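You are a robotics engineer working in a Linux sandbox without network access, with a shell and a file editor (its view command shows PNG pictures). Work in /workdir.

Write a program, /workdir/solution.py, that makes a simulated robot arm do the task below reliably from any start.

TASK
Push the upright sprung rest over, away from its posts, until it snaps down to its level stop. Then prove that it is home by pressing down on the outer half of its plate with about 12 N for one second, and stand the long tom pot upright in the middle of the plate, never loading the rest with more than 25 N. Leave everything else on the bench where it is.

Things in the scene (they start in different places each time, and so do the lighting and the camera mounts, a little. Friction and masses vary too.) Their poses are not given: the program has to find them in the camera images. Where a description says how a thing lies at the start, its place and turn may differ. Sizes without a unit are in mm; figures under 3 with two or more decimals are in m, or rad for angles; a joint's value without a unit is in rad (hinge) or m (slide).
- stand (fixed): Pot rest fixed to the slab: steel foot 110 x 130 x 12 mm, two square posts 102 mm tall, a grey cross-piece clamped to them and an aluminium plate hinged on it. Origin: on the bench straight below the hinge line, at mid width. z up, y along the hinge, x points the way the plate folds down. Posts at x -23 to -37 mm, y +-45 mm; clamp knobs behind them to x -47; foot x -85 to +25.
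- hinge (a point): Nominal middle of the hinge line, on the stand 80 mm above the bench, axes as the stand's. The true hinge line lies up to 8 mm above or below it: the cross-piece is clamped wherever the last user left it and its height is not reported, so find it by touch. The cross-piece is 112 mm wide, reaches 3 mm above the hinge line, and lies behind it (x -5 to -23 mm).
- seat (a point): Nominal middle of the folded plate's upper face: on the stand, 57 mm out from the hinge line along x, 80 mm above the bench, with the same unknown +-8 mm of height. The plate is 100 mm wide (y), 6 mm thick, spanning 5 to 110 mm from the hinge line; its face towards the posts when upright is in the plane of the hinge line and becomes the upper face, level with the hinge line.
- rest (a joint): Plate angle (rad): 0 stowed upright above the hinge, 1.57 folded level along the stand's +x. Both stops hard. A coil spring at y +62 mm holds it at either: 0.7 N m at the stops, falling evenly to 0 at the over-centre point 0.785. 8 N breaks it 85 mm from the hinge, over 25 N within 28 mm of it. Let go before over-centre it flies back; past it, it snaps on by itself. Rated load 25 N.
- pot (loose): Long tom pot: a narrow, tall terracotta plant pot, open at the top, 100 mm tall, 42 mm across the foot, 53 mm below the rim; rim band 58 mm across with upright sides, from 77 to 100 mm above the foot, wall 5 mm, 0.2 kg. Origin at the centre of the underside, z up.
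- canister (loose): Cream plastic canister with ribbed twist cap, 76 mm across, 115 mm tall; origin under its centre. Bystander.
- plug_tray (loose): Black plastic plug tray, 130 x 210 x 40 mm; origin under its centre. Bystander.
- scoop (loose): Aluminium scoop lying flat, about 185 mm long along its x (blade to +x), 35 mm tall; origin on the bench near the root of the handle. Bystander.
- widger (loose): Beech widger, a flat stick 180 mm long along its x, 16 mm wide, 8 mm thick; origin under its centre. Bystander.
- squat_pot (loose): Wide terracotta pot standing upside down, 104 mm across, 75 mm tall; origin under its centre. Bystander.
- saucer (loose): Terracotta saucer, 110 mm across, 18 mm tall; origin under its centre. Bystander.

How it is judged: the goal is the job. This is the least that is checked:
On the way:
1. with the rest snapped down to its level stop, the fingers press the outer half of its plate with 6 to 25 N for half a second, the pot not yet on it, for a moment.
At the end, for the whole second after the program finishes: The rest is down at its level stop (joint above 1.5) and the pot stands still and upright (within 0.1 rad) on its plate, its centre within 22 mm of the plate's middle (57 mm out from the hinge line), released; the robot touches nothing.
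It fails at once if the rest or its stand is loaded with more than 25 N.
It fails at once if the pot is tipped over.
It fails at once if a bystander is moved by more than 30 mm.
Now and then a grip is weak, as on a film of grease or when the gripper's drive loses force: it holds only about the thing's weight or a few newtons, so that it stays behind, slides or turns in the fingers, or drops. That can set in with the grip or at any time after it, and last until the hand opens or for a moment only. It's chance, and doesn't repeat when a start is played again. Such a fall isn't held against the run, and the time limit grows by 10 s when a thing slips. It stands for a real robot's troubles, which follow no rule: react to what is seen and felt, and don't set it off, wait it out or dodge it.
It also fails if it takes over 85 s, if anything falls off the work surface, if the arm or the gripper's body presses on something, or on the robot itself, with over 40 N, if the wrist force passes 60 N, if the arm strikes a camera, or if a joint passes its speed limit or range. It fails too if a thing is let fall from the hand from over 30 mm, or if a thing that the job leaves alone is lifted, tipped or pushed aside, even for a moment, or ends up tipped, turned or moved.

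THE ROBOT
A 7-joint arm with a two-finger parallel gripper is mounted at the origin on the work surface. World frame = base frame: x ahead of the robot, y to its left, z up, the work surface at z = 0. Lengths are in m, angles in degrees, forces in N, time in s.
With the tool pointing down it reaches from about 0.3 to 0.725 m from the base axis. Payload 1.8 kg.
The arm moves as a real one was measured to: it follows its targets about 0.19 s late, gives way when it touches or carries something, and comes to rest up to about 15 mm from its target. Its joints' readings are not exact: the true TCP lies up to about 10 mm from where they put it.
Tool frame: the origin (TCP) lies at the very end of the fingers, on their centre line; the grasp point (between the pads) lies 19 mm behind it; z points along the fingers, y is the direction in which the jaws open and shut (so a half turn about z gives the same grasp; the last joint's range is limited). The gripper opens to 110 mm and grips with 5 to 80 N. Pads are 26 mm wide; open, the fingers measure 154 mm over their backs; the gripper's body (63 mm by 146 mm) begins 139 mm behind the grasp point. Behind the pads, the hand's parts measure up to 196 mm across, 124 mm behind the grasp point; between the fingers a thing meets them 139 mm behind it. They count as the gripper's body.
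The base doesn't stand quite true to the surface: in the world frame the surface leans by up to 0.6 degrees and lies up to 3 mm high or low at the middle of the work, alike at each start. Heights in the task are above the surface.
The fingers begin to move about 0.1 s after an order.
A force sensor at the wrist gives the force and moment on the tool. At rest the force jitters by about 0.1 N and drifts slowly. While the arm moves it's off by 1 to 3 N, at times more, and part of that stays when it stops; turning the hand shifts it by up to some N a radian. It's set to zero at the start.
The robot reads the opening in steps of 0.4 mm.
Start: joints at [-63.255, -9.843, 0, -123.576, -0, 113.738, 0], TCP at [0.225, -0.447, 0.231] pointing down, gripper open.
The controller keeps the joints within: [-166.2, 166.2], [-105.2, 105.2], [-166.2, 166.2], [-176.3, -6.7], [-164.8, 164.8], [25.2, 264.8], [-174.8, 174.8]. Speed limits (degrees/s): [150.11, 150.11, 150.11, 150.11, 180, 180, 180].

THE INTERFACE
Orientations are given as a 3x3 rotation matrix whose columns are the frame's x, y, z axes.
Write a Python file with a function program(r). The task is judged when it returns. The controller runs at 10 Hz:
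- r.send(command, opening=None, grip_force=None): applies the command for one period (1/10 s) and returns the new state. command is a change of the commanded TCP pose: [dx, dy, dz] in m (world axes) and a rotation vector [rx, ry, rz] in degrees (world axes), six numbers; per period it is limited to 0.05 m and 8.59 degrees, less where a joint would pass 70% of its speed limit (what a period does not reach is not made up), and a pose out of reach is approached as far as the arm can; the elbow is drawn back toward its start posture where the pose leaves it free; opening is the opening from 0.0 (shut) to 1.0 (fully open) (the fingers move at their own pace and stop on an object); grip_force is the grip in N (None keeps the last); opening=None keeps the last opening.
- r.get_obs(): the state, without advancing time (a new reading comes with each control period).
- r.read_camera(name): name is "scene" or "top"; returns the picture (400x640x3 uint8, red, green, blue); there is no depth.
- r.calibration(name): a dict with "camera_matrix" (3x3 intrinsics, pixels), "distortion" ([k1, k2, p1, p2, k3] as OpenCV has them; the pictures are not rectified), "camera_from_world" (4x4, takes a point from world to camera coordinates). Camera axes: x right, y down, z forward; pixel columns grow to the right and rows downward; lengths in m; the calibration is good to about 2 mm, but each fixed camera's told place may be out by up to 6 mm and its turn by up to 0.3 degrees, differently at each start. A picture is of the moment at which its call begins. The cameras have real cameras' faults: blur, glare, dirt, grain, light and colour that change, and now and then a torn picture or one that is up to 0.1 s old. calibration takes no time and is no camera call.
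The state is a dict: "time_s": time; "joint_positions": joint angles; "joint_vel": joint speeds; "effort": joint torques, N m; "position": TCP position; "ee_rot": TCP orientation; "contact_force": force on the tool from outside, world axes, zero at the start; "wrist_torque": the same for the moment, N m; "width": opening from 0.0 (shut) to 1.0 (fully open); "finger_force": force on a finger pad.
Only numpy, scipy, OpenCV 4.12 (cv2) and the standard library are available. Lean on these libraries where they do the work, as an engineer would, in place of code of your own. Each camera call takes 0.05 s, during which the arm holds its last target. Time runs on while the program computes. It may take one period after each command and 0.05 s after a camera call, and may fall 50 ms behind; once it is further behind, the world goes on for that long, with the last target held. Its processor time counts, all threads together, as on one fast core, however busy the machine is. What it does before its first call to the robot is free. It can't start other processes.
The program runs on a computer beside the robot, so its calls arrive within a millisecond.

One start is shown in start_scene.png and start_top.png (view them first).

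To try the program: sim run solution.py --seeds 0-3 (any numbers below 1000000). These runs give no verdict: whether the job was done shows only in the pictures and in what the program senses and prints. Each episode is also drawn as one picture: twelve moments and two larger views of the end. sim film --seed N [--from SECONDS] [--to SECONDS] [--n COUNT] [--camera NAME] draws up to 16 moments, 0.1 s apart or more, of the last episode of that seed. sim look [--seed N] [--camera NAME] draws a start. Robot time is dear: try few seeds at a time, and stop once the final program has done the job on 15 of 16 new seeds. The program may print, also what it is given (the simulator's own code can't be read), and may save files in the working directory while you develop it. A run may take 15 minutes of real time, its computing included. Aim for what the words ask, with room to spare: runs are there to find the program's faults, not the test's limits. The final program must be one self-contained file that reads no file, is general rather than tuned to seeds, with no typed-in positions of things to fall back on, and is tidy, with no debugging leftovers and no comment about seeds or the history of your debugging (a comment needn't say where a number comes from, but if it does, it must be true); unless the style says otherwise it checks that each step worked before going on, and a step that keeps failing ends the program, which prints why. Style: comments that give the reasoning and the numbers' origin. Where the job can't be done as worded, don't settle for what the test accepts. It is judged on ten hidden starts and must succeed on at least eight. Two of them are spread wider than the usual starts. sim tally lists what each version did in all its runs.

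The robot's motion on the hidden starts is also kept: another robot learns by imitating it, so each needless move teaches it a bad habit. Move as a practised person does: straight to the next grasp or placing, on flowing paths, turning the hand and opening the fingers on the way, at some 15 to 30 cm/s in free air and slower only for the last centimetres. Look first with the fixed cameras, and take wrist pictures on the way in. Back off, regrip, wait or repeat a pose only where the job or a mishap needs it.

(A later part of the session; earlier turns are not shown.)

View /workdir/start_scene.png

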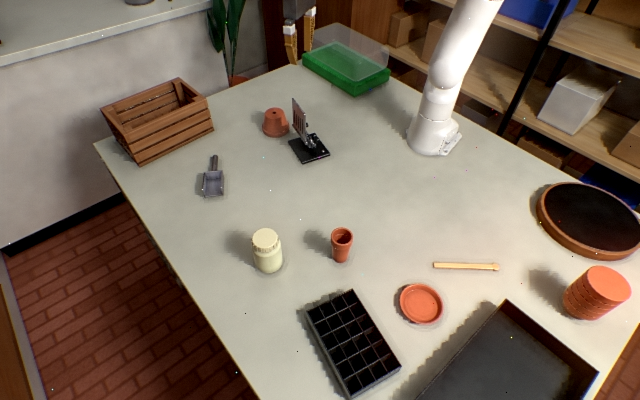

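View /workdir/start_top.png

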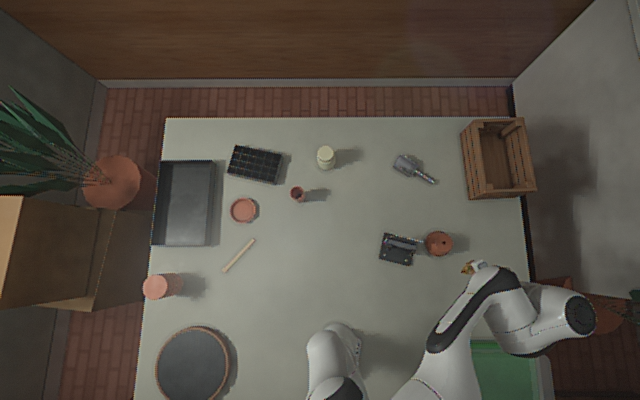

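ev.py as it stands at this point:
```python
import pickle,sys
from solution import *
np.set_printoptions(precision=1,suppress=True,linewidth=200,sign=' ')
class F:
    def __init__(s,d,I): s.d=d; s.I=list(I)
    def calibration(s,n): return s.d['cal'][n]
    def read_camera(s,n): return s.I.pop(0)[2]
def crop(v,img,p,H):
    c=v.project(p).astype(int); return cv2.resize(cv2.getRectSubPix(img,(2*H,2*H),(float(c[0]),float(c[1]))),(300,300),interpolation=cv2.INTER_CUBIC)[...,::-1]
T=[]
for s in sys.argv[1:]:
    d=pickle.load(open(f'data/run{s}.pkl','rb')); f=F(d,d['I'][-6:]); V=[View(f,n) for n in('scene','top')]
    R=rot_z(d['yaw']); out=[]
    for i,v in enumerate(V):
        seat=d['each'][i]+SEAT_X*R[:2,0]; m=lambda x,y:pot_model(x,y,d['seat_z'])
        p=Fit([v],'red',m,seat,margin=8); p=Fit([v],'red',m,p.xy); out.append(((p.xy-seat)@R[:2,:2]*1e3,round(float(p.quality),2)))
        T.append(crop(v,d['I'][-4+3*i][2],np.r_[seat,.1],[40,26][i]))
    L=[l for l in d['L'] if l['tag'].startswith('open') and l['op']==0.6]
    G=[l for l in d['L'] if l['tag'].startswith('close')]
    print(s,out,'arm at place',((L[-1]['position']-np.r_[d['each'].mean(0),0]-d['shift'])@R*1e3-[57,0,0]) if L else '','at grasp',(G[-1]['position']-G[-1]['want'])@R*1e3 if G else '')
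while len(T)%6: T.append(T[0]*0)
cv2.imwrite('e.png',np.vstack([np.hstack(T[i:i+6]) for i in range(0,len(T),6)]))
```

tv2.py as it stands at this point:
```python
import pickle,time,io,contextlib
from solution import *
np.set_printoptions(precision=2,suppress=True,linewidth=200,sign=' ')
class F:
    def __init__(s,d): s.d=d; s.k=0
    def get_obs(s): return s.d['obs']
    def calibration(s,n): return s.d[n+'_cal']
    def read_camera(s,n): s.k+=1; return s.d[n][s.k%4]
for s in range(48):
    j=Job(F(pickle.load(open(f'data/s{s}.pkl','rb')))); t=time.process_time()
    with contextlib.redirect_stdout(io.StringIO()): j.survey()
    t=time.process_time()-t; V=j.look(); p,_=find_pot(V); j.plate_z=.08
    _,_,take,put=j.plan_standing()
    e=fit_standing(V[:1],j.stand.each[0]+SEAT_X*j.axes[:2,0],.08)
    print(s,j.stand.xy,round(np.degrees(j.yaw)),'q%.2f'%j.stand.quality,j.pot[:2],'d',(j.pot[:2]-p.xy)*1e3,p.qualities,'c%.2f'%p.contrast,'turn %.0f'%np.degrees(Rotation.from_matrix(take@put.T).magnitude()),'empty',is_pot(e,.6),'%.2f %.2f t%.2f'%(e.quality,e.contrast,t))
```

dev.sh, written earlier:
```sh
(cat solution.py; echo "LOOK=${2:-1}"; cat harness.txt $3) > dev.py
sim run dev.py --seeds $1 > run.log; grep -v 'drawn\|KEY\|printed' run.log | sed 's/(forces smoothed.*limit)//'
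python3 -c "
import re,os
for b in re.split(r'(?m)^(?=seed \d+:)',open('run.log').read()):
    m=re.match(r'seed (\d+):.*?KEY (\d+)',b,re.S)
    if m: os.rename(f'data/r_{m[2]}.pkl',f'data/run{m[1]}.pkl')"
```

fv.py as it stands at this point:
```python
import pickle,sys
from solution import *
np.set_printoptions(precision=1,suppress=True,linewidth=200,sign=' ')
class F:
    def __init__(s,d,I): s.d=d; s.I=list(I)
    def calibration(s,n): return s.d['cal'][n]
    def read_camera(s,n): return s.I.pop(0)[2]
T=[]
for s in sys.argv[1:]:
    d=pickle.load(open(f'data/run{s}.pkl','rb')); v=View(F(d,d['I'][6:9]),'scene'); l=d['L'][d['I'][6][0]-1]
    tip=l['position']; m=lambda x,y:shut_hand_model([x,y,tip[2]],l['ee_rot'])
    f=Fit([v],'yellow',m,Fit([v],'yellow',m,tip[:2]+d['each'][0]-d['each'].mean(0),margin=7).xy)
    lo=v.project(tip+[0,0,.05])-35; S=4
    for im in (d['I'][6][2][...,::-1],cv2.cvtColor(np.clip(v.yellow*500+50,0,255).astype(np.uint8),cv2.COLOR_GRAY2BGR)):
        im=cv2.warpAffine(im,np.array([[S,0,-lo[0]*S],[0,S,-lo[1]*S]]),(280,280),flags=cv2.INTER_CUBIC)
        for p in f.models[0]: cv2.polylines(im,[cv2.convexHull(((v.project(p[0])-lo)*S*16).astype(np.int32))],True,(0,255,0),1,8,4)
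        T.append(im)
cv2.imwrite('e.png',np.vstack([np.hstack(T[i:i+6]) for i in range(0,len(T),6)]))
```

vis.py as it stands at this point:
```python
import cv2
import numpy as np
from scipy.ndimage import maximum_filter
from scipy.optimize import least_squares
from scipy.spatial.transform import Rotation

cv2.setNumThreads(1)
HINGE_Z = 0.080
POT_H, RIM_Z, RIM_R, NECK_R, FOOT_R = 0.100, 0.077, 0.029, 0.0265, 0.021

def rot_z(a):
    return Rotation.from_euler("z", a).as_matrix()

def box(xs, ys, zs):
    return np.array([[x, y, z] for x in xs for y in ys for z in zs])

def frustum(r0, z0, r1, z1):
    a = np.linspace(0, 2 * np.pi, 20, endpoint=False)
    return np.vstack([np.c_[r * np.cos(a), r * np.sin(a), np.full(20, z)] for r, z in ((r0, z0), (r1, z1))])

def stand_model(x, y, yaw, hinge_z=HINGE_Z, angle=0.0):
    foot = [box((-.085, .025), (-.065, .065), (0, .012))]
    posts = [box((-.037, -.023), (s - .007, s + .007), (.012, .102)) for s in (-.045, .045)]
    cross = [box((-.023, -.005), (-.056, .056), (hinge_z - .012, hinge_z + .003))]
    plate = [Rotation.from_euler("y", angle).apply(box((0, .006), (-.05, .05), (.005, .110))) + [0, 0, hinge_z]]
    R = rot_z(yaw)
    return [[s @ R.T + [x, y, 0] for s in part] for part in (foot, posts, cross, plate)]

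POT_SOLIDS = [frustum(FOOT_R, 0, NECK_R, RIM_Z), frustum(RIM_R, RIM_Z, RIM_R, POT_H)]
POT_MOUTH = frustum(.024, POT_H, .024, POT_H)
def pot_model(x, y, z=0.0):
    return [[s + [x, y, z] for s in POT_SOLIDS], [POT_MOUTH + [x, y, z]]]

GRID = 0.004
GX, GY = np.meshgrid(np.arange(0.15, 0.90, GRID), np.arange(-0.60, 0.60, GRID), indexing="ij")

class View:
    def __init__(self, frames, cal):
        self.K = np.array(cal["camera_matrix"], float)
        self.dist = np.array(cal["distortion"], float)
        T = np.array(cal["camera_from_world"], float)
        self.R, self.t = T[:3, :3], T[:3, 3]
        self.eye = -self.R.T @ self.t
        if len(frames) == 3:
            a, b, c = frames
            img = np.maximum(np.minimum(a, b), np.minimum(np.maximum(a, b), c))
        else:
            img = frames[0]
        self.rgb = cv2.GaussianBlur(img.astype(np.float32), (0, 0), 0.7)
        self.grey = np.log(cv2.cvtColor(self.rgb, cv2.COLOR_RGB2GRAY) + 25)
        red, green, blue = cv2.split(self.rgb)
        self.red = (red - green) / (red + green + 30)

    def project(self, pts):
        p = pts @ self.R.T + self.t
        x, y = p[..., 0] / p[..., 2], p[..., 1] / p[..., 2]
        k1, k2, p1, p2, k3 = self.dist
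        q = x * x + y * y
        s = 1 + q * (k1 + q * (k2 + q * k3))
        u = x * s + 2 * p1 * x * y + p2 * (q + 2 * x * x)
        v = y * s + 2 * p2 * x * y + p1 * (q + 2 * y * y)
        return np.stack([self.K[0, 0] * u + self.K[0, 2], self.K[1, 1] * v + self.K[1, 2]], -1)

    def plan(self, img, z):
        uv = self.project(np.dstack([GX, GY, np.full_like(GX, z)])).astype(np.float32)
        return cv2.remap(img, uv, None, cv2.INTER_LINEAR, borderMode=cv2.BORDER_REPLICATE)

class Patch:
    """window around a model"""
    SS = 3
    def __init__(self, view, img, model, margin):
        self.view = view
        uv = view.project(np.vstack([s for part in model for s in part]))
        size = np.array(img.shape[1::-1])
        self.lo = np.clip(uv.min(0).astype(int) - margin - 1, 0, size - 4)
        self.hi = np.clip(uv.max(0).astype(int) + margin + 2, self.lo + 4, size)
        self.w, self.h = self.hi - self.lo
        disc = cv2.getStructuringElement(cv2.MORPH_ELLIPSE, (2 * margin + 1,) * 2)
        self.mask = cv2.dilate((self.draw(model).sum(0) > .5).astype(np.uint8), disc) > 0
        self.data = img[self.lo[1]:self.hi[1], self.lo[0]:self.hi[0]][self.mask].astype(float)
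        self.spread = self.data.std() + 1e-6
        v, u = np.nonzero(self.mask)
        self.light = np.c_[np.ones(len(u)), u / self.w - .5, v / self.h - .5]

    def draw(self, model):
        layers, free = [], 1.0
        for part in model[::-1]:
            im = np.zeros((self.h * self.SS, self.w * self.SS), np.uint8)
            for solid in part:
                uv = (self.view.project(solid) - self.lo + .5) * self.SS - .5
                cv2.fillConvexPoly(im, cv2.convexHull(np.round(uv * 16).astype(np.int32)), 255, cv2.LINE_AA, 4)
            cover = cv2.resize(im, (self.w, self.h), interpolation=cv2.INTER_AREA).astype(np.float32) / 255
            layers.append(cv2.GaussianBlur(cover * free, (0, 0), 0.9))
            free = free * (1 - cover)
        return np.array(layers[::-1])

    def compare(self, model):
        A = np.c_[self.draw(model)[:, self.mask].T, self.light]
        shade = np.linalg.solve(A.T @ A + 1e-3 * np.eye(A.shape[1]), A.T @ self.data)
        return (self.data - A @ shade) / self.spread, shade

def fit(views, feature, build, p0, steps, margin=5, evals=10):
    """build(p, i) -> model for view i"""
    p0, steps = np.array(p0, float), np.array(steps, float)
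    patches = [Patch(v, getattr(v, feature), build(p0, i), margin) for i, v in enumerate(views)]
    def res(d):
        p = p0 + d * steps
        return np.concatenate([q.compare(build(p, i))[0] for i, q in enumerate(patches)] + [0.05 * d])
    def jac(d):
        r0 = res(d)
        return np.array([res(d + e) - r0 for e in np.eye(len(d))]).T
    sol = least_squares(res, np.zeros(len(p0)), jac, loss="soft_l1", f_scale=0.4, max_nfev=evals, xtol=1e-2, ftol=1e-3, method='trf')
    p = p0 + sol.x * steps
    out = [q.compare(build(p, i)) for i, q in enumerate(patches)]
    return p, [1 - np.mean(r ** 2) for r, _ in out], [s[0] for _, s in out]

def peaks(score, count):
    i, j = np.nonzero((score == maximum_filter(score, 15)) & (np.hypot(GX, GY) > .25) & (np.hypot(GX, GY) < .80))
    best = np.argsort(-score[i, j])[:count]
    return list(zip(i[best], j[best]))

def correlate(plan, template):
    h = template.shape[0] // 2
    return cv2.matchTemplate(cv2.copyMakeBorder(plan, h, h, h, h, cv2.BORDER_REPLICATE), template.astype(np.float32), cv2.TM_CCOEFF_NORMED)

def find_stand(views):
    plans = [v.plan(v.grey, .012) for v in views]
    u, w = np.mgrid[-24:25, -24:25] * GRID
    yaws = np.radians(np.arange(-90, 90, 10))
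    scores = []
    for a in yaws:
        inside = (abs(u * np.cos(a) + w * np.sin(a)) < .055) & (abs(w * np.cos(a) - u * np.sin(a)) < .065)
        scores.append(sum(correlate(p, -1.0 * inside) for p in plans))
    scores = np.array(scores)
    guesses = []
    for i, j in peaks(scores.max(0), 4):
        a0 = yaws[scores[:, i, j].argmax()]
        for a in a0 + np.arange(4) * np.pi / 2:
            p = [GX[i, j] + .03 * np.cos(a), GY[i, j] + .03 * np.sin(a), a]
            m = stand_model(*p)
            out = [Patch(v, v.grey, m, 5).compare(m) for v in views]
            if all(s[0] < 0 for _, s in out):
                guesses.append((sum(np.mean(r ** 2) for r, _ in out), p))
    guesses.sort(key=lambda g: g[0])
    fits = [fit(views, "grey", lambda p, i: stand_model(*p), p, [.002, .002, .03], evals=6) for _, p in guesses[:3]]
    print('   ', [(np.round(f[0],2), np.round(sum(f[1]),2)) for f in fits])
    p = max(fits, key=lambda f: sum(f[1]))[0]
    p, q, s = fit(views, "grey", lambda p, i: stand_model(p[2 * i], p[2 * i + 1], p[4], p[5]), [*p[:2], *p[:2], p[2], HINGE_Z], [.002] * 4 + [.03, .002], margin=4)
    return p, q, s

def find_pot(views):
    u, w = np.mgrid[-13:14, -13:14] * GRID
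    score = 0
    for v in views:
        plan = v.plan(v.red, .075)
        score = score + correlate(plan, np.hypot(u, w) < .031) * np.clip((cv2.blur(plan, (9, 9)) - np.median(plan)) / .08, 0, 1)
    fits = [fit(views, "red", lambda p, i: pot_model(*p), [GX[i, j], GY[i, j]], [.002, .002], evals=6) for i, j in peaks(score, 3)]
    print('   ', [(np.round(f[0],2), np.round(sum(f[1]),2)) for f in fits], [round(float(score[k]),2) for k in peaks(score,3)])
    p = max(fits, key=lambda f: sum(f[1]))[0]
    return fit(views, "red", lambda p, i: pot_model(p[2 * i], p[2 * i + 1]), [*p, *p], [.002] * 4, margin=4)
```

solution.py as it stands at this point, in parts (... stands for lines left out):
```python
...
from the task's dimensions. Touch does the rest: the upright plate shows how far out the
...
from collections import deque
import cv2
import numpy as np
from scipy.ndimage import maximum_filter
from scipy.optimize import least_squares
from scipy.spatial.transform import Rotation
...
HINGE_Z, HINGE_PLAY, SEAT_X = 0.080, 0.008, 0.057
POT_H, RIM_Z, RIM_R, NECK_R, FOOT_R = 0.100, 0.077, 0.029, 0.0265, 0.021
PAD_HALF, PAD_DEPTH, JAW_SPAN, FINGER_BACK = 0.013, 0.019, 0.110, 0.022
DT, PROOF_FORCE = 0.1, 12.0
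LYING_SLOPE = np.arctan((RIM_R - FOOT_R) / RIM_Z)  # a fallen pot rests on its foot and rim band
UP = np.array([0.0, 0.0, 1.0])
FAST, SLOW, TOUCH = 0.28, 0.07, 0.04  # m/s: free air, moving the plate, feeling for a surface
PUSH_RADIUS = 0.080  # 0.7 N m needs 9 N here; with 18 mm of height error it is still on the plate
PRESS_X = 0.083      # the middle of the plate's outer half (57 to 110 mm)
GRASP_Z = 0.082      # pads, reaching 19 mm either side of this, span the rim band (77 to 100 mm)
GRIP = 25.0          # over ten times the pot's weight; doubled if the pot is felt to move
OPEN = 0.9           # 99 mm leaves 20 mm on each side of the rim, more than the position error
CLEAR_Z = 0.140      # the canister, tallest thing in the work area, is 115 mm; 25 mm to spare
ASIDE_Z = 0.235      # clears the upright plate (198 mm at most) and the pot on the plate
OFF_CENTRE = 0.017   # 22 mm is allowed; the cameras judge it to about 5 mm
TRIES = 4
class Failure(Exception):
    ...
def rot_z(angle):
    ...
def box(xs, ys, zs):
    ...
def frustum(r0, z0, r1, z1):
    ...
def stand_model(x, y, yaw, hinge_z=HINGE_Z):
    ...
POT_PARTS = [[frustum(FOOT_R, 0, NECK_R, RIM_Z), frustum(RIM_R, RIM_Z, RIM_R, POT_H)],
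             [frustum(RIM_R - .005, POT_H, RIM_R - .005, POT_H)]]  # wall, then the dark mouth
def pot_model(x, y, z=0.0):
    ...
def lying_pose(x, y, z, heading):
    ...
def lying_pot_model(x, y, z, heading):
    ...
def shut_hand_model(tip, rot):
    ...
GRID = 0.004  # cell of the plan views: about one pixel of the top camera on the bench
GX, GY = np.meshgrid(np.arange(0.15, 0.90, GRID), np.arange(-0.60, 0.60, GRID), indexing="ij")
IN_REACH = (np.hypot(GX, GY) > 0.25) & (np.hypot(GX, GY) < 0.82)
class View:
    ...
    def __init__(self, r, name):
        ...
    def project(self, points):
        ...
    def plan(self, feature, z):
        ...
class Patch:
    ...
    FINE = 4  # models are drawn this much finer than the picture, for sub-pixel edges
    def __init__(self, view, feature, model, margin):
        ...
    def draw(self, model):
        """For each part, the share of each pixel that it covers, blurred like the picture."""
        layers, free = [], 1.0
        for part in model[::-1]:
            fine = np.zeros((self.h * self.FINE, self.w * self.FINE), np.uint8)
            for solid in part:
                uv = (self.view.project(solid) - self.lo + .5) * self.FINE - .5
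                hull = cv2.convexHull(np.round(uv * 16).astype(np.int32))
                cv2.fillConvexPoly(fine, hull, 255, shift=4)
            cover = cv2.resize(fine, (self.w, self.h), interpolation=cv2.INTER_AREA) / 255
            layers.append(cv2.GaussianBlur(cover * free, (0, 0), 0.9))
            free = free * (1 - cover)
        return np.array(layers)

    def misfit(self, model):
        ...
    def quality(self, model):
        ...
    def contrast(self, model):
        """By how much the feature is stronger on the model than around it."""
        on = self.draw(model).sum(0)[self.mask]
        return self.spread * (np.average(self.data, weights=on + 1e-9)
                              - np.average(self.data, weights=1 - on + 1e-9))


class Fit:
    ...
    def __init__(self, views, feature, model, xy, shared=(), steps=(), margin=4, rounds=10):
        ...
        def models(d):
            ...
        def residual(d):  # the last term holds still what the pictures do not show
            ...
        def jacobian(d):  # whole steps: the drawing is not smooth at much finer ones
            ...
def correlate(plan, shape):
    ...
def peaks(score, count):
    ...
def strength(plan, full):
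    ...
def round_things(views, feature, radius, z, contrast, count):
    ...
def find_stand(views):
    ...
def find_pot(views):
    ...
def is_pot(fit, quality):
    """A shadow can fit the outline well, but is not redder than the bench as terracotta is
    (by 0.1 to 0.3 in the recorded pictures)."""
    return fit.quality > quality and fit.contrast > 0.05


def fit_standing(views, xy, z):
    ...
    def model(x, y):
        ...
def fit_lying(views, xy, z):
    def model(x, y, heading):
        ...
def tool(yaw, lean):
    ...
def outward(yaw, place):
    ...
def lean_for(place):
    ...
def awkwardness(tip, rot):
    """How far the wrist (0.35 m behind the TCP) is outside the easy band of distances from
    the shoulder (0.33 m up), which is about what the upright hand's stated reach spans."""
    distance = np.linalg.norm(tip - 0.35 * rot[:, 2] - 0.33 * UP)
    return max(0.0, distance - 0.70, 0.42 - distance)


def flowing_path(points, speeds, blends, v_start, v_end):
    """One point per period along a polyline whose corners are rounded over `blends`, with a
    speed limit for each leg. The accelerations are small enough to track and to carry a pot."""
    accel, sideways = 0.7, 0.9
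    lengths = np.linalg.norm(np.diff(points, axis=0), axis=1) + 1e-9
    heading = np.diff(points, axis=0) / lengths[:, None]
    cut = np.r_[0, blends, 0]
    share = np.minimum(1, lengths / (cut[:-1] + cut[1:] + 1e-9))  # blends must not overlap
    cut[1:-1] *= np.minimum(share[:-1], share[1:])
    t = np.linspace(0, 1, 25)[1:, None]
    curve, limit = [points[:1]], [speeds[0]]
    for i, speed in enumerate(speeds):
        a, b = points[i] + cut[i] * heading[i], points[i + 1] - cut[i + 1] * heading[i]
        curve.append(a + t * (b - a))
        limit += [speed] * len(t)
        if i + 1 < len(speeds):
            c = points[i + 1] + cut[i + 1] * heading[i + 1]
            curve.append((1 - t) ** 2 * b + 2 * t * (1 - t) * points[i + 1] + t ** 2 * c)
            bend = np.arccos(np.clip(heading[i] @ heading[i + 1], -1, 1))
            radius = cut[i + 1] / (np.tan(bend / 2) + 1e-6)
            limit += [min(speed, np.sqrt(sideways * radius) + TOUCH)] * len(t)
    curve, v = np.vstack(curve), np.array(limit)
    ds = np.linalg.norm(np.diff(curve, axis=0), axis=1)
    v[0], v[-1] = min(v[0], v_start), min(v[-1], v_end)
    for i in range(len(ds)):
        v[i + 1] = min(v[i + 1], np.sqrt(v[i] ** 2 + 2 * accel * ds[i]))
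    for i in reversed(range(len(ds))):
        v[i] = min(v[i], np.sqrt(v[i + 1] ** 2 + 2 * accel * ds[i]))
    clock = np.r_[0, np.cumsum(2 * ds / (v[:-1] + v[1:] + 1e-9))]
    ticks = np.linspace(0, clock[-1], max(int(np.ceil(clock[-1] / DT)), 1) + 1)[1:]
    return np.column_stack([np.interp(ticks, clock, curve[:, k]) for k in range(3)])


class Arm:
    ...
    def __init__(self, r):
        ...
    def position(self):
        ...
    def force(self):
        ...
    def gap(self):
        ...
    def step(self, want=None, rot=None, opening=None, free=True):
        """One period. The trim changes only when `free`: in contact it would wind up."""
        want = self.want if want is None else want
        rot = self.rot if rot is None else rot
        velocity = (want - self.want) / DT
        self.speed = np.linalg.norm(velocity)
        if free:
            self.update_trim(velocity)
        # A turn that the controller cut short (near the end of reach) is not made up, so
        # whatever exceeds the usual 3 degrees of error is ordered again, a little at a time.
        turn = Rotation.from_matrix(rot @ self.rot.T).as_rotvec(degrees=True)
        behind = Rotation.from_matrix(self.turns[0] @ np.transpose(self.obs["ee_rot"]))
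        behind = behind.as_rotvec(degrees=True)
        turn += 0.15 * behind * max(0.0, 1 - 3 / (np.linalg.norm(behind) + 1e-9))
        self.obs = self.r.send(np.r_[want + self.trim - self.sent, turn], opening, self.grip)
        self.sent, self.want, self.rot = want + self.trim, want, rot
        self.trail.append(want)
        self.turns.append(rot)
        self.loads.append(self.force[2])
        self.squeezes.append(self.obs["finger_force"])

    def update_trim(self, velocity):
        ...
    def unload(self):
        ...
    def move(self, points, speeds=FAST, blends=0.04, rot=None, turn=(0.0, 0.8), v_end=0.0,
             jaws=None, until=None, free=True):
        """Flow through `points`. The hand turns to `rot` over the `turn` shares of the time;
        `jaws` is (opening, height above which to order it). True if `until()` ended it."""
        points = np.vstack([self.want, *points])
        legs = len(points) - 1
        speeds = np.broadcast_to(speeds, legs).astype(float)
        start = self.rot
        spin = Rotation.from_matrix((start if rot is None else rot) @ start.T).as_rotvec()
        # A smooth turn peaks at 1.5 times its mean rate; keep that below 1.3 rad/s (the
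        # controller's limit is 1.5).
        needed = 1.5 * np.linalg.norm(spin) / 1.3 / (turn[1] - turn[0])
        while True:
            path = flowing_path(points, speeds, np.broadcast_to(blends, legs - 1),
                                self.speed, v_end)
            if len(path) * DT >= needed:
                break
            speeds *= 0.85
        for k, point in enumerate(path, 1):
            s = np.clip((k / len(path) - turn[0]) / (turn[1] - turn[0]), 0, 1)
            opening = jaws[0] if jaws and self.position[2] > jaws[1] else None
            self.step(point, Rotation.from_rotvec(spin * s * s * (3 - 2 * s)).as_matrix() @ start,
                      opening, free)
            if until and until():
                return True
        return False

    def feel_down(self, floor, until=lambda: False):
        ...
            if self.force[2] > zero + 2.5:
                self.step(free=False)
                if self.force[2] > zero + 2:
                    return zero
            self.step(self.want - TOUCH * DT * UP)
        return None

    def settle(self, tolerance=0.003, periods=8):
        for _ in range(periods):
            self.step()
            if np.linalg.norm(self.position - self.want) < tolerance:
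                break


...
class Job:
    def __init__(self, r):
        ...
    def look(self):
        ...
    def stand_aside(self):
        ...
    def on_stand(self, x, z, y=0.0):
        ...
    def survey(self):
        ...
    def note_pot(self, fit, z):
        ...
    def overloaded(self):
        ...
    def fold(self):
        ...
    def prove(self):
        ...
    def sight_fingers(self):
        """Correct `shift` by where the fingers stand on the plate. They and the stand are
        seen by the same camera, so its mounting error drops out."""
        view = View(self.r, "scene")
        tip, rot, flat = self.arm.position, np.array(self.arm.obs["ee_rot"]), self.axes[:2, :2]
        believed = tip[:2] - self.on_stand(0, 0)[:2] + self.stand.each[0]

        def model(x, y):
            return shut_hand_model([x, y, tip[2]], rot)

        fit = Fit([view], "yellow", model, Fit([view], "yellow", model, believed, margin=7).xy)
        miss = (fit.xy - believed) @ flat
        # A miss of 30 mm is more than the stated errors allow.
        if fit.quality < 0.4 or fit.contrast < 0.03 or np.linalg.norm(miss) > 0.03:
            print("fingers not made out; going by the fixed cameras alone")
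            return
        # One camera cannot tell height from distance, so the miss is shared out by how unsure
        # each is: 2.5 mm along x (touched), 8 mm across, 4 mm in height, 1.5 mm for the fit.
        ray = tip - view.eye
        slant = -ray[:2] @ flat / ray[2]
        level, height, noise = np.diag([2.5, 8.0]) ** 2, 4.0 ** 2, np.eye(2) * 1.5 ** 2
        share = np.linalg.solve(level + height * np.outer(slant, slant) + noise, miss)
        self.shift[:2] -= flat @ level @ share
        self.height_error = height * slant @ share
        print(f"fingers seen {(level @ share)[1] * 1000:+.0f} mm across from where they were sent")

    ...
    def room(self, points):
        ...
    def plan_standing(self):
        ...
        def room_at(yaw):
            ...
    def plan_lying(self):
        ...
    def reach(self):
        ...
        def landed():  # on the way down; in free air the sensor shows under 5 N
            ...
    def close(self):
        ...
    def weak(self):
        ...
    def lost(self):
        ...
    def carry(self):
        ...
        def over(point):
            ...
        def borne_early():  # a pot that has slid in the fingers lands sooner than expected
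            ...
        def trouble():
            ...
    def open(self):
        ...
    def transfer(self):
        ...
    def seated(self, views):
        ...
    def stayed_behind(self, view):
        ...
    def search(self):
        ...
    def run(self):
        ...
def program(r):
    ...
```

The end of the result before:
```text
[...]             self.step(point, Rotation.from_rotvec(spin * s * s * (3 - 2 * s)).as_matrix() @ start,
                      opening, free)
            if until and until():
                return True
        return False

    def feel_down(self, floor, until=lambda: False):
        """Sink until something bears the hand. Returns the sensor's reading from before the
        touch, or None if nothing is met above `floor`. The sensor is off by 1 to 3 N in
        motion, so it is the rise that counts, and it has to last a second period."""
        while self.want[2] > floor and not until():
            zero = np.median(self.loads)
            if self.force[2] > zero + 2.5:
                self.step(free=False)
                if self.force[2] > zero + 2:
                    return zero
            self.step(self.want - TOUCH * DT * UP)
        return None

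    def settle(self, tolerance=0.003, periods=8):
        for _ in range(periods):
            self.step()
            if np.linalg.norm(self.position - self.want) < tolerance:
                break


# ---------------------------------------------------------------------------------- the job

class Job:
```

```bash
cd /workdir; python3 - <<'E'
s=open('solution.py').read()
def rep(a,b):
    global s
    assert s.count(a)==1,a
    s=s.replace(a,b)
rep("def flowing_path(points, speeds, blends, v_start, v_end):","def flowing_path(points, speeds, blends, v_start, v_end, least_time):")
rep("max(int(np.ceil(clock[-1] / DT)), 1) + 1)[1:]","int(np.ceil(max(clock[-1], least_time, DT) / DT)) + 1)[1:]")
rep('''        while True:
            path = flowing_path(points, speeds, np.broadcast_to(blends, legs - 1),
                                self.speed, v_end)
            if len(path) * DT >= needed:
                break
            speeds *= 0.85
''','''        path = flowing_path(points, np.broadcast_to(speeds, legs),
                            np.broadcast_to(blends, legs - 1), self.speed, v_end, needed)
''')
rep('''        speeds = np.broadcast_to(speeds, legs).astype(float)
''','')
rep("tolerance=0.003","tolerance=0.004")
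rep('''        # A turn that the controller cut short (near the end of reach) is not made up, so
        # whatever exceeds the usual 3 degrees of error is ordered again, a little at a time.
''','''        # A turn that the controller cut short (near the end of reach) is not made up, so any
        # error beyond 3 degrees (1 or 2 are usual) is ordered again, a little at a time.
''')
open('solution.py','w').write(s)
E
sed -i 's/^    lo=v.project/    print(f.quality,f.contrast,f.xy-tip[:2]);lo=v.project/; s/^cv2.imwrite/T+=[T[0]*0]*(-len(T)%6)\ncv2.imwrite/' fv.py; python3 fv.py 33 14 15 16 18 19
cat > inj.txt <<'E'

_close=Job.close
def close(s):
    ok=_close(s)
    if not hasattr(s,'once'): s.once=1; s.foot_in_hand=s.foot_in_hand+[0,.022,0]
    return ok
Job.close=close
E
cp e.png e0.png; bash dev.sh 20 1 inj.txt; python3 ev.py 20
```

View /workdir/e0.png

```text
0.6714246604834588 0.030336604371282282 [-0.  0.]
0.7692865489888336 0.029721508102009884 [ 0.  0.]
0.7980989205152538 0.012556535856854093 [-0.  0.]
0.8184205043280517 0.01063622625648547 [ 0.  0.]
0.82915892797997 0.007627237280414867 [ 0.  0.]
0.6095794503821965 -0.0017814262598988334 [-0.  0.]
seed 20: ran (26.42 s, 1.27 s of it while the program computed)
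  peaks : {'wrist_N': 13.42, 'joint_speed': 0.25}
    stand at [ 0.413 -0.233] facing 1 deg, pot at [0.504 0.081]
    plate met -3 mm from where it was seen
    fingers not made out; going by the fixed cameras alone
    pressed with 11.8 N for 1 s, plate at 78 mm
    the pot is not seen where it should be; looking for it
    pot found standing at [ 0.475 -0.209  0.078]
    done: the pot stands 2 mm from the middle of the plate
    T 23.575
1 run
20 [(array([ 2.2,  0.8]), 0.82), (array([-1.3,  1.4]), 0.91)] arm at place [  2.1  -0.5 141.2] at grasp [ 0.2 -1.1  0.1]
```

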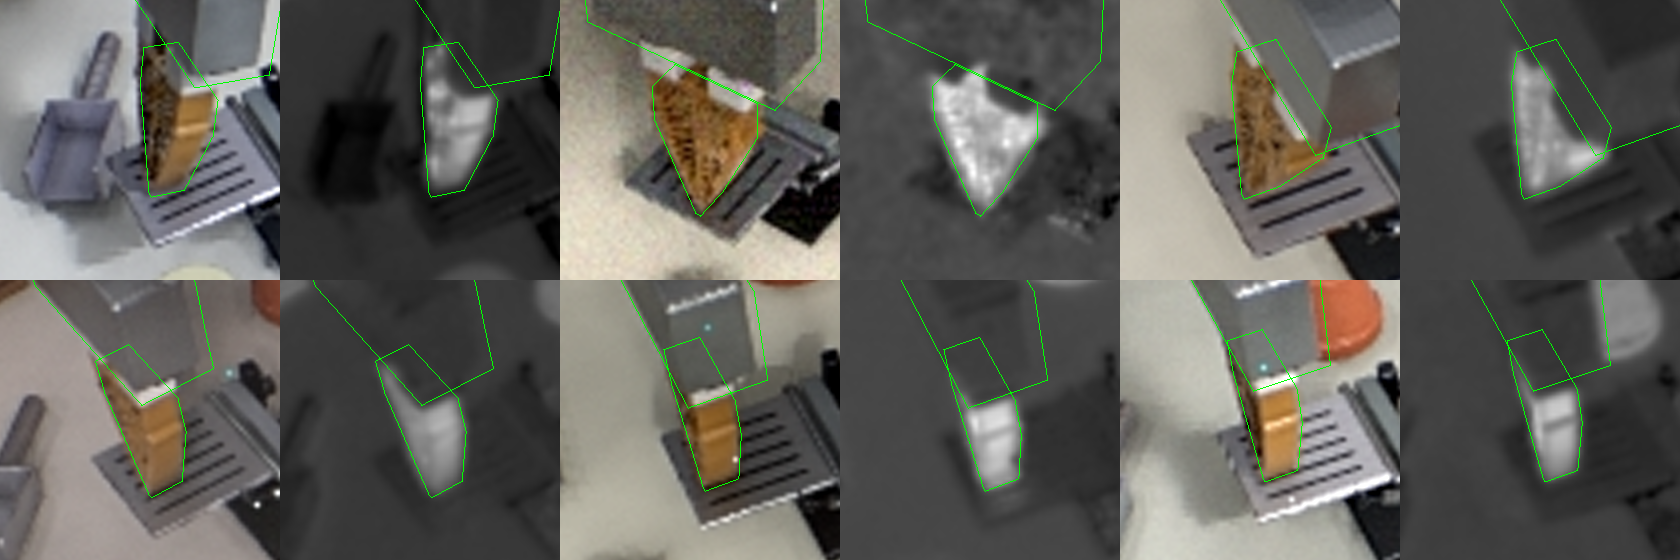

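```bash
cd /workdir; python3 - <<'E'
s=open('solution.py').read()
def rep(a,b):
    global s
    assert s.count(a)==1,a
    s=s.replace(a,b)
rep('''        """By how much the feature is stronger on the model than around it."""
        on = self.draw(model).sum(0)[self.mask]
        return self.spread * (np.average(self.data, weights=on + 1e-9)
                              - np.average(self.data, weights=1 - on + 1e-9))
''','''        """By how much the feature is stronger on the model's first part than around the model."""
        layers = self.draw(model)[:, self.mask]
        return self.spread * (np.average(self.data, weights=layers[0] + 1e-9)
                              - np.average(self.data, weights=1 - layers.sum(0) + 1e-9))
''')
rep("return np.array(layers)","return np.array(layers[::-1])")
rep("fit.quality < 0.4 or","fit.quality < 0.3 or")
open('solution.py','w').write(s)
E
python3 fv.py 33 14 15 16 18 19 6 5 17 23 11 20; OMP_NUM_THREADS=1 python3 tv2.py | grep -o ' c[0-9.]* \|empty [A-Za-z]*' | sort | uniq -c | tr '\n' ';'; echo; sim run solution.py --seeds 100-107 | grep -v 'printed\|drawn' | sed 's/(forces smoothed.*limit)//'
```

```text
0.6714246604834588 0.1371539225670558 [-0.  0.]
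0.7692865489888336 0.1863287687652707 [ 0.  0.]
0.7980989205152538 0.14936200842257485 [-0.  0.]
0.8184205043280517 0.12631690074830937 [ 0.  0.]
0.82915892797997 0.17590796968833036 [ 0.  0.]
0.6095794503821966 0.12609261008187284 [-0.  0.]
0.5593379459824339 0.09723473929613659 [-0.  0.]
0.7365730012848382 0.18851863486389528 [ 0.  0.]
0.7139714764989666 0.1140591828442288 [ 0.  0.]
0.6656743681165581 0.11537984260684817 [-0.  0.]
0.8620611425785221 0.1323824896637857 [-0.  0.]
0.6775493865405576 0.15975300486395566 [ 0.  0.]
      2  c0.09 ;      2  c0.12 ;      3  c0.13 ;      2  c0.14 ;      3  c0.15 ;      4  c0.16 ;      4  c0.17 ;     15  c0.18 ;      8  c0.19 ;      4  c0.20 ;      1  c0.21 ;     48 empty False;
seed 100: ran (18.06 s, 0.96 s of it while the program computed)
  peaks : {'wrist_N': 13.13, 'joint_speed': 0.28}
    stand at [0.546 0.251] facing -18 deg, pot at [ 0.489 -0.036]
    plate met +5 mm from where it was seen
    fingers seen -1 mm across from where they were sent
    pressed with 11.8 N for 1 s, plate at 73 mm
    done: the pot stands 4 mm from the middle of the plate
seed 101: ran (15.44 s, 0.54 s of it while the program computed)
  peaks : {'wrist_N': 13.0, 'joint_speed': 0.25}
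    stand at [ 0.434 -0.198] facing 4 deg, pot at [0.548 0.041]
    plate met -5 mm from where it was seen
    fingers seen +7 mm across from where they were sent
    pressed with 12.0 N for 1 s, plate at 75 mm
    done: the pot stands 5 mm from the middle of the plate
seed 102: ran (19.52 s, 0.92 s of it while the program computed)
  peaks : {'wrist_N': 12.18, 'joint_speed': 0.28}
    stand at [0.501 0.268] facing -7 deg, pot at [ 0.58  -0.234]
    plate met +4 mm from where it was seen
    fingers seen +5 mm across from where they were sent
    pressed with 12.0 N for 1 s, plate at 74 mm
    done: the pot stands 5 mm from the middle of the plate
seed 103: ran (17.52 s, 0.52 s of it while the program computed)
  peaks : {'wrist_N': 13.63, 'joint_speed': 0.29}
    stand at [ 0.458 -0.285] facing 15 deg, pot at [0.502 0.239]
    plate met -6 mm from where it was seen
    fingers seen +12 mm across from where they were sent
    pressed with 12.0 N for 1 s, plate at 79 mm
    done: the pot stands 9 mm from the middle of the plate
seed 104: ran (18.17 s, 0.37 s of it while the program computed)
  peaks : {'wrist_N': 13.5, 'joint_speed': 0.36}
    stand at [0.637 0.171] facing -14 deg, pot at [ 0.442 -0.143]
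    plate met +9 mm from where it was seen
    fingers seen +4 mm across from where they were sent
    pressed with 11.9 N for 1 s, plate at 83 mm
    done: the pot stands 3 mm from the middle of the plate
seed 105: ran (18.12 s, 0.52 s of it while the program computed)
  peaks : {'wrist_N': 12.88, 'joint_speed': 0.26}
    stand at [0.445 0.165] facing 1 deg, pot at [ 0.519 -0.273]
    plate met +2 mm from where it was seen
    fingers seen +7 mm across from where they were sent
    pressed with 11.8 N for 1 s, plate at 74 mm
    done: the pot stands 6 mm from the middle of the plate
seed 106: ran (16.56 s, 0.36 s of it while the program computed)
  peaks : {'wrist_N': 14.1, 'joint_speed': 0.19}
    stand at [ 0.55  -0.167] facing 0 deg, pot at [0.602 0.155]
    plate met -1 mm from where it was seen
    fingers seen +4 mm across from where they were sent
    pressed with 12.4 N for 1 s, plate at 72 mm
    done: the pot stands 9 mm from the middle of the plate
seed 107: ran (17.97 s, 0.88 s of it while the program computed)
  peaks : {'wrist_N': 12.36, 'joint_speed': 0.25}
    stand at [0.525 0.134] facing 11 deg, pot at [ 0.556 -0.287]
    plate met -4 mm from where it was seen
    fingers seen +4 mm across from where they were sent
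    pressed with 11.5 N for 1 s, plate at 83 mm
    done: the pot stands 3 mm from the middle of the plate
8 run
```

```bash
cd /workdir; sed -i 's/(by 0.1 to 0.3 in the recorded pictures)/(by about 0.1 to 0.2 in recorded pictures)/' solution.py; sed -n '/^class Job/,$p' solution.py; python3 -m pyflakes solution.py 2>&1 | head; python3 -c "
import cv2,glob,numpy as np,os
T=[cv2.imread(max(glob.glob(f'pics/film_*_{s}.png'),key=os.path.getmtime))[675+20:675+400,600+60:1200-100] for s in range(100,108)]
cv2.imwrite('a.png',np.vstack([np.hstack(T[:4]),np.hstack(T[4:])]))"
```

View /workdir/a.png

```text
class Job:
    def __init__(self, r):
        self.r = r
        self.arm = Arm(r)
        self.home = self.arm.want[:2], self.arm.rot  # from here the arm hides nothing
        self.shift = np.zeros(3)  # from where the cameras see a thing to where the arm finds it
        self.height_error = 0.0   # how much higher the scene camera sees the plate than it is felt

    def look(self):
        return [View(self.r, name) for name in ("scene", "top")]

    def stand_aside(self):
        arm, (xy, rot) = self.arm, self.home
        arm.move([np.r_[arm.want[:2], max(arm.want[2], ASIDE_Z)], np.r_[xy, ASIDE_Z]],
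                 blends=0.03, rot=rot, turn=(0.2, 1.0))

    def on_stand(self, x, z, y=0.0):
        """A point of the stand's frame, as the arm is to reach it."""
        return np.r_[self.stand.xy, 0] + self.shift + self.axes @ [x, y, z]

    def survey(self):
        for _ in range(TRIES):
            views = self.look()
            stand, (pot, others) = find_stand(views), find_pot(views)
            # True fits explain 0.8 of the variance or more, a little less under glare.
            if stand.quality > 0.6 and is_pot(pot, 0.6):
                break
        else:
            raise Failure("the stand and the pot cannot be made out in the pictures")
        self.stand, self.yaw, self.others = stand, stand.shared[0], others
        self.axes = rot_z(self.yaw)
        self.note_pot(pot, 0.0)
        # What reaches up to the open fingers, as (centre, radius): the other terracotta, the
        # canister, and the rest with its posts and spring.
        canisters = round_things(views, "cream", 0.042, 0.085, 0.03, 1)
        self.obstacles = [(xy, 0.045) for xy in others]
        self.obstacles += [(xy, 0.038) for score, xy in canisters if score > 0.3]
        self.outline = [(stand.xy + self.axes[:2, :2] @ [x, y], 0.025)
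                        for x in (-0.03, 0, 0.03, 0.06, 0.09) for y in (-0.045, 0, 0.045)]
        print(f"stand at {stand.xy.round(3)} facing {np.degrees(self.yaw):.0f} deg, "
              f"pot at {pot.xy.round(3)}")

    def note_pot(self, fit, z):
        """Remember where the pot is, and for one lying on its side which way its mouth points."""
        # With their mounting errors, known from the stand, taken out, the cameras should agree;
        # the one with the cleaner fit (less glare, nothing in the way) counts for more.
        xy = np.average(fit.each - (self.stand.each - self.stand.xy), 0,
                        weights=(1.05 - fit.qualities) ** -2)
        self.pot, self.pot_in_scene = np.r_[xy, z], fit.each[0]
        self.heading = fit.shared[0] if len(fit.shared) else None

    # ---- the rest

    def overloaded(self):
        return np.linalg.norm(self.arm.force) > 17  # folding takes 11 N at most; 25 N is rated

    def fold(self):
        """Come in behind the plate with shut fingers, find it, and sweep it past over-centre.
        False if no upright plate is met."""
        arm, ahead = self.arm, self.axes[:, 0]
        spot = self.on_stand(PRESS_X, 0)
        z = HINGE_Z + PUSH_RADIUS
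        route = [self.on_stand(-0.075, z + 0.005), self.on_stand(-0.036, z)]
        if (arm.want - route[0]) @ ahead > 0.01:  # not yet behind it: pass over its top edge
            route.insert(0, self.on_stand(-0.075, ASIDE_Z))
        arm.move(route, rot=tool(outward(self.yaw, spot), lean_for(spot)), v_end=TOUCH,
                 jaws=(0.0, 0.0))
        # The plate stands firm up to about 7 N, so at 3 N the fingers are stopped at its face.
        if not arm.move([self.on_stand(0.020, z)], TOUCH, v_end=TOUCH,
                        until=lambda: -arm.force @ ahead > 3):
            return False
        error = (arm.position - self.on_stand(-PAD_HALF, z)) @ ahead
        self.shift += error * ahead
        print(f"plate met {error * 1000:+.0f} mm from where it was seen")
        # The fingers' front edge follows the plate's arc to 60 degrees: over-centre is at 45,
        # and the arm lags under the load.
        arc = [self.on_stand(PUSH_RADIUS * np.sin(a) - PAD_HALF, HINGE_Z + PUSH_RADIUS * np.cos(a))
               for a in np.radians([20, 40, 60])]
        if arm.move(arc, SLOW, 0.012, v_end=SLOW, free=False, until=self.overloaded):
            arm.unload()
            arm.move([arm.want - 0.02 * ahead], SLOW)
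            raise Failure("the plate does not give way within its rated load")
        return True

    def prove(self):
        """Press the plate for one second. It is home if it is level and does not give."""
        arm = self.arm
        # The hinge's play and the arm's and the bench's errors come to about 22 mm.
        unsure = HINGE_PLAY + 0.014
        arm.move([self.on_stand(PRESS_X, HINGE_Z + unsure + 0.010),
                  self.on_stand(PRESS_X, HINGE_Z + unsure)],
                 SLOW, 0.012, v_end=TOUCH, free=False, until=self.overloaded)
        zero = arm.feel_down(HINGE_Z - unsure - 0.010)
        if zero is None:
            return False
        held, sighted = [], False
        for _ in range(50):
            load = arm.force[2] - zero
            sample = arm.obs["time_s"], arm.position[2], load
            held = held + [sample] if abs(load - PROOF_FORCE) < 1.5 else []
            if held and held[-1][0] - held[0][0] >= 1.0:
                break
            if len(held) == 5 and not sighted:  # the hand is at rest anyway
                self.sight_fingers()
                sighted = True
            # The arm yields about 0.65 N/mm (measured), so 0.33 mm per newton takes out a
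            # fifth of the error each period: as fast as its lag allows with little overshoot.
            arm.step(arm.want - UP * np.clip(0.00033 * (PROOF_FORCE - load), -0.004, 0.004),
                     free=False)
        else:
            arm.unload()
            return False
        arm.unload()
        _, heights, forces = np.transpose(held)
        self.plate_z = heights.mean() - PAD_HALF * abs(arm.rot[2, 0])  # leaning, a corner presses
        print(f"pressed with {forces.mean():.1f} N for 1 s, plate at {self.plate_z * 1000:.0f} mm")
        return np.ptp(heights) < 0.002 and abs(self.plate_z - HINGE_Z) < unsure

    def sight_fingers(self):
        """Correct `shift` by where the fingers stand on the plate. They and the stand are
        seen by the same camera, so its mounting error drops out."""
        view = View(self.r, "scene")
        tip, rot, flat = self.arm.position, np.array(self.arm.obs["ee_rot"]), self.axes[:2, :2]
        believed = tip[:2] - self.on_stand(0, 0)[:2] + self.stand.each[0]

        def model(x, y):
            return shut_hand_model([x, y, tip[2]], rot)

        fit = Fit([view], "yellow", model, Fit([view], "yellow", model, believed, margin=7).xy)
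        miss = (fit.xy - believed) @ flat
        # A miss of 30 mm is more than the stated errors allow.
        if fit.quality < 0.3 or fit.contrast < 0.03 or np.linalg.norm(miss) > 0.03:
            print("fingers not made out; going by the fixed cameras alone")
            return
        # One camera cannot tell height from distance, so the miss is shared out by how unsure
        # each is: 2.5 mm along x (touched), 8 mm across, 4 mm in height, 1.5 mm for the fit.
        ray = tip - view.eye
        slant = -ray[:2] @ flat / ray[2]
        level, height, noise = np.diag([2.5, 8.0]) ** 2, 4.0 ** 2, np.eye(2) * 1.5 ** 2
        share = np.linalg.solve(level + height * np.outer(slant, slant) + noise, miss)
        self.shift[:2] -= flat @ level @ share
        self.height_error = height * slant @ share
        print(f"fingers seen {(level @ share)[1] * 1000:+.0f} mm across from where they were sent")

    # ---- the pot

    def room(self, points):
        """The least distance from fingers at these places to anything tall."""
        things = self.obstacles + (self.outline if self.pot[2] == 0 else [])
        return min(np.linalg.norm(p[:2] - xy) - radius - PAD_HALF
                   for p in points for xy, radius in things)

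    def plan_standing(self):
        """Returns the pot's foot, the TCP and hand orientation to take it, and the orientation
        to set it down. The jaws are turned as at the stand if the open fingers have room."""
        seat = self.on_stand(SEAT_X, 0)
        lean = max(lean_for(self.pot), lean_for(seat))

        def room_at(yaw):
            across = rot_z(yaw)[:, 1] * (OPEN * JAW_SPAN + FINGER_BACK) / 2
            return min(self.room([self.pot + across, self.pot - across]), 0.025)

        yaws = self.yaw + np.radians(sorted(range(-90, 91, 10), key=abs))
        take = tool(outward(max(yaws, key=room_at), self.pot), lean)
        foot = self.pot + self.shift
        return (foot, foot + GRASP_Z * UP + PAD_DEPTH * take[:, 2], take,
                tool(outward(self.yaw, seat), lean))

    def plan_lying(self):
        """As plan_standing, for a fallen pot. The hand leans over its mouth to take it, and
        rights it by leaning over the other way; the split that suits the arm best is chosen."""
        foot, axes = lying_pose(*(self.pot + self.shift), self.heading)
        band = foot + GRASP_Z * axes[:, 2]
        across = axes[:, 1] * OPEN * JAW_SPAN / 2
        if self.room([band + across, band - across]) < -0.01:
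            raise Failure("the fallen pot lies too close to another thing to get a finger between")
        yaw = outward(self.heading, self.pot)
        side = np.sign(np.cos(yaw - self.heading))
        seat = self.on_stand(SEAT_X, self.plate_z + GRASP_Z)
        azimuth = np.arctan2(seat[1], seat[0])
        plans = []
        for lean in np.radians(range(0, 61, 5)):
            take = tool(yaw, -side * lean)
            tip = band + 0.012 * take[:, 2]  # a shallow hold keeps the tips 10 mm off the bench
            # The lower the hand leans, the further back it is beneath the tall things' tops.
            crowding = max(0.0, 0.05 - self.room([band - 0.09 / np.cos(lean) * take[:, 2]]))
            for turn in np.radians(range(-90, 91, 15)):
                put = tool(azimuth + turn, side * (np.pi / 2 - LYING_SLOPE - lean))
                cost = (2 * awkwardness(tip, take) + awkwardness(seat, put) + crowding
                        + 0.03 * abs(lean - np.pi / 4)
                        + 0.02 * Rotation.from_matrix(put @ take.T).magnitude())
                plans.append((cost, (foot, tip, take, put)))
        return min(plans, key=lambda plan: plan[0])[1]

    def reach(self):
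        """Bring the open fingers round the pot's rim band. False if they land on something."""
        arm = self.arm
        self.foot, self.grasp, rot, self.put_rot = (self.plan_standing() if self.heading is None
                                                    else self.plan_lying())
        top = max(CLEAR_Z, self.pot[2] + POT_H + 0.02) + 0.025
        route = [np.r_[self.grasp[:2], top], self.grasp + 0.045 * UP, self.grasp]
        speeds, blends = [FAST, FAST, 0.12], [0.045, 0.005]
        if arm.want[2] < top - 0.02:  # rise clear first
            route.insert(0, np.r_[arm.want[:2], top])
            speeds, blends = [FAST] + speeds, [0.05] + blends

        def landed():  # on the way down; in free air the sensor shows under 5 N
            return arm.force[2] > 7 and np.linalg.norm((arm.want - self.grasp)[:2]) < 0.005

        if arm.move(route, speeds, blends, rot, turn=(0.12, 0.7),
                    jaws=(OPEN, self.plate_z + 0.01), until=landed):
            arm.unload()
            return False
        arm.settle()
        return True

    def close(self):
        """Grip. True if what is between the fingers is as wide as the rim band."""
        arm = self.arm
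        arm.grip = GRIP
        for opening in (0.72, 0.56, 0.0, 0.0):  # gently, so that an off-centre pot slides
            arm.step(opening=opening, free=False)
        # The foot in the tool's frame. The jaws centre it along y; otherwise it stays put.
        self.foot_in_hand = (self.foot - arm.position) @ arm.rot * [1, 0, 1]
        self.first_gap = arm.gap
        return abs(arm.gap - (2 * RIM_R - 0.004)) < 0.007  # the soft pads give about 4 mm

    def weak(self):
        return self.arm.obs["finger_force"] < GRIP / 2

    def lost(self):
        """Is the pot gone? If it only stirs in the fingers, squeeze harder."""
        if self.weak() or abs(self.arm.gap - self.first_gap) > 0.001:
            self.arm.grip = 2 * GRIP
        return self.arm.gap < FOOT_R or max(self.arm.squeezes) < 0.2  # shut, or on nothing

    def carry(self):
        """Carry the pot to the plate and stand it there. Returns "placed", "lost", or
        "put back" if the grip failed while the pot was still over its old place."""
        arm = self.arm
        if self.weak():
            return "put back"
        down = self.on_stand(SEAT_X, self.plate_z) - self.put_rot @ self.foot_in_hand
        top = down[2] - self.plate_z + CLEAR_Z + 0.005
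        held_as = arm.rot

        def over(point):
            return np.linalg.norm((arm.want - point)[:2]) < 0.015

        def borne_early():  # a pot that has slid in the fingers lands sooner than expected
            return arm.force[2] > 5

        def trouble():
            return (self.lost() or (self.weak() and over(self.grasp))
                    or (borne_early() and over(down)))

        rise = np.r_[arm.want[:2], max(top, arm.want[2] + 0.03)]
        arm.move([rise, np.r_[down[:2], top], down + 0.028 * UP, down + 0.018 * UP],
                 [FAST, FAST, 0.12, SLOW], [0.05, 0.035, 0.002], self.put_rot,
                 turn=(0.2, 0.8), v_end=TOUCH, until=trouble)
        if self.lost():
            return "lost"
        outcome = "placed" if over(down) else "put back"
        if outcome == "put back":
            down = self.grasp
            arm.move([np.r_[down[:2], min(arm.want[2], down[2] + 0.015)]], SLOW, rot=held_as,
                     v_end=TOUCH, until=lambda: self.lost() or borne_early())
        if arm.feel_down(down[2] - 0.025, until=self.lost) is None:
            outcome = "lost"
        arm.unload()
        return outcome

    def open(self):
        for opening in (0.6, OPEN, OPEN):
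            self.arm.step(opening=opening, free=False)

    def transfer(self):
        """Take the pot to the plate, and end with the open hand above it. True if it got there."""
        arm, outcome = self.arm, "missed"
        if self.reach():
            for _ in range(TRIES):
                outcome = self.carry() if self.close() else "missed"
                self.open()
                if outcome != "put back":
                    break
                print("the grip is weak; gripping again")
                arm.move([self.grasp], SLOW)
                arm.settle()
        # The fingertips were 37 mm below the rim, so this clears it by as much again.
        arm.move([np.r_[arm.want[:2], np.clip(arm.want[2] + 0.075, CLEAR_Z + 0.025, 0.26)]])
        arm.settle(0.008)
        return outcome == "placed"

    def seated(self, views):
        """Does the pot stand in the middle of the plate? Each camera is asked against its own
        sighting of the stand. The raised fingers may hide a little of it, hence the low bar."""
        seats = self.stand.each[:len(views)] + SEAT_X * self.axes[:2, 0]
        fit = fit_standing(views, seats, self.plate_z + self.height_error)
        off = np.linalg.norm((fit.each - seats).mean(0))
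        if not is_pot(fit, 0.6) or off > OFF_CENTRE:
            return False
        print(f"done: the pot stands {off * 1000:.0f} mm from the middle of the plate")
        return True

    def stayed_behind(self, view):
        """Does the pot still stand where it was to be taken from? Then note its new place."""
        if self.heading is not None:
            return False
        fit = fit_standing([view], self.pot_in_scene, self.pot[2])
        moved = fit.xy - self.pot_in_scene
        if not is_pot(fit, 0.75) or np.linalg.norm(moved) > 0.025:
            return False
        self.pot[:2] += moved
        self.pot_in_scene = fit.xy
        return True

    def search(self):
        """Find a fallen pot, standing or lying, on the bench or the plate, once it is at rest."""
        seat, last = self.stand.xy + SEAT_X * self.axes[:2, 0], None
        for _ in range(3 * TRIES):
            views = self.look()
            fits = [(fit(views, seat, self.plate_z), self.plate_z)
                    for fit in (fit_standing, fit_lying)]
            for fit, z in ((fit_standing, 0.075), (fit_lying, RIM_R)):
                spots = [xy for _, xy in round_things(views, "red", 0.031, z, 0.05, 4)
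                         if all(np.linalg.norm(xy - other) > 0.05 for other in self.others)]
                fits += [(fit(views, xy, 0.0), 0.0) for xy in spots[:1]]
            # A pot taken to be at the wrong height is put in different places by the two cameras.
            usual = self.stand.each[0] - self.stand.each[1]
            best, z = max(fits, key=lambda f: is_pot(f[0], 0.65) + f[0].quality
                          - 10 * np.linalg.norm(f[0].each[0] - f[0].each[1] - usual))
            if is_pot(best, 0.65) and last is not None and np.linalg.norm(best.xy - last) < 0.004:
                self.note_pot(best, z)
                print(f"pot found {'standing' if self.heading is None else 'lying'} at "
                      f"{self.pot.round(3)}")
                if np.hypot(*best.xy) > 0.78:
                    raise Failure("the pot has rolled out of reach")
                return
            last = best.xy
        raise Failure("the fallen pot cannot be found at rest")

    def run(self):
        self.survey()
        met = False
        for _ in range(TRIES):
            met = self.fold() or met  # a plate folded by an earlier try is not met again
            if met and self.prove():
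                break
            print("the rest is not proved home; starting over")
            self.stand_aside()
            if not met:
                self.survey()
        else:
            raise Failure("the rest could not be folded down and proved home")
        for _ in range(TRIES):
            placed = self.transfer()
            view = View(self.r, "scene")
            if placed and self.seated([view]):
                return
            if not placed and self.stayed_behind(view):
                print("the grip did not hold; taking the pot again")
                continue
            print("the pot is not seen where it should be; looking for it")
            self.stand_aside()
            if self.seated(self.look()):
                return
            self.search()
        raise Failure("the pot could not be stood on the plate")


def program(r):
    try:
        Job(r).run()
    except Failure as why:
        print("stopped:", why)
```

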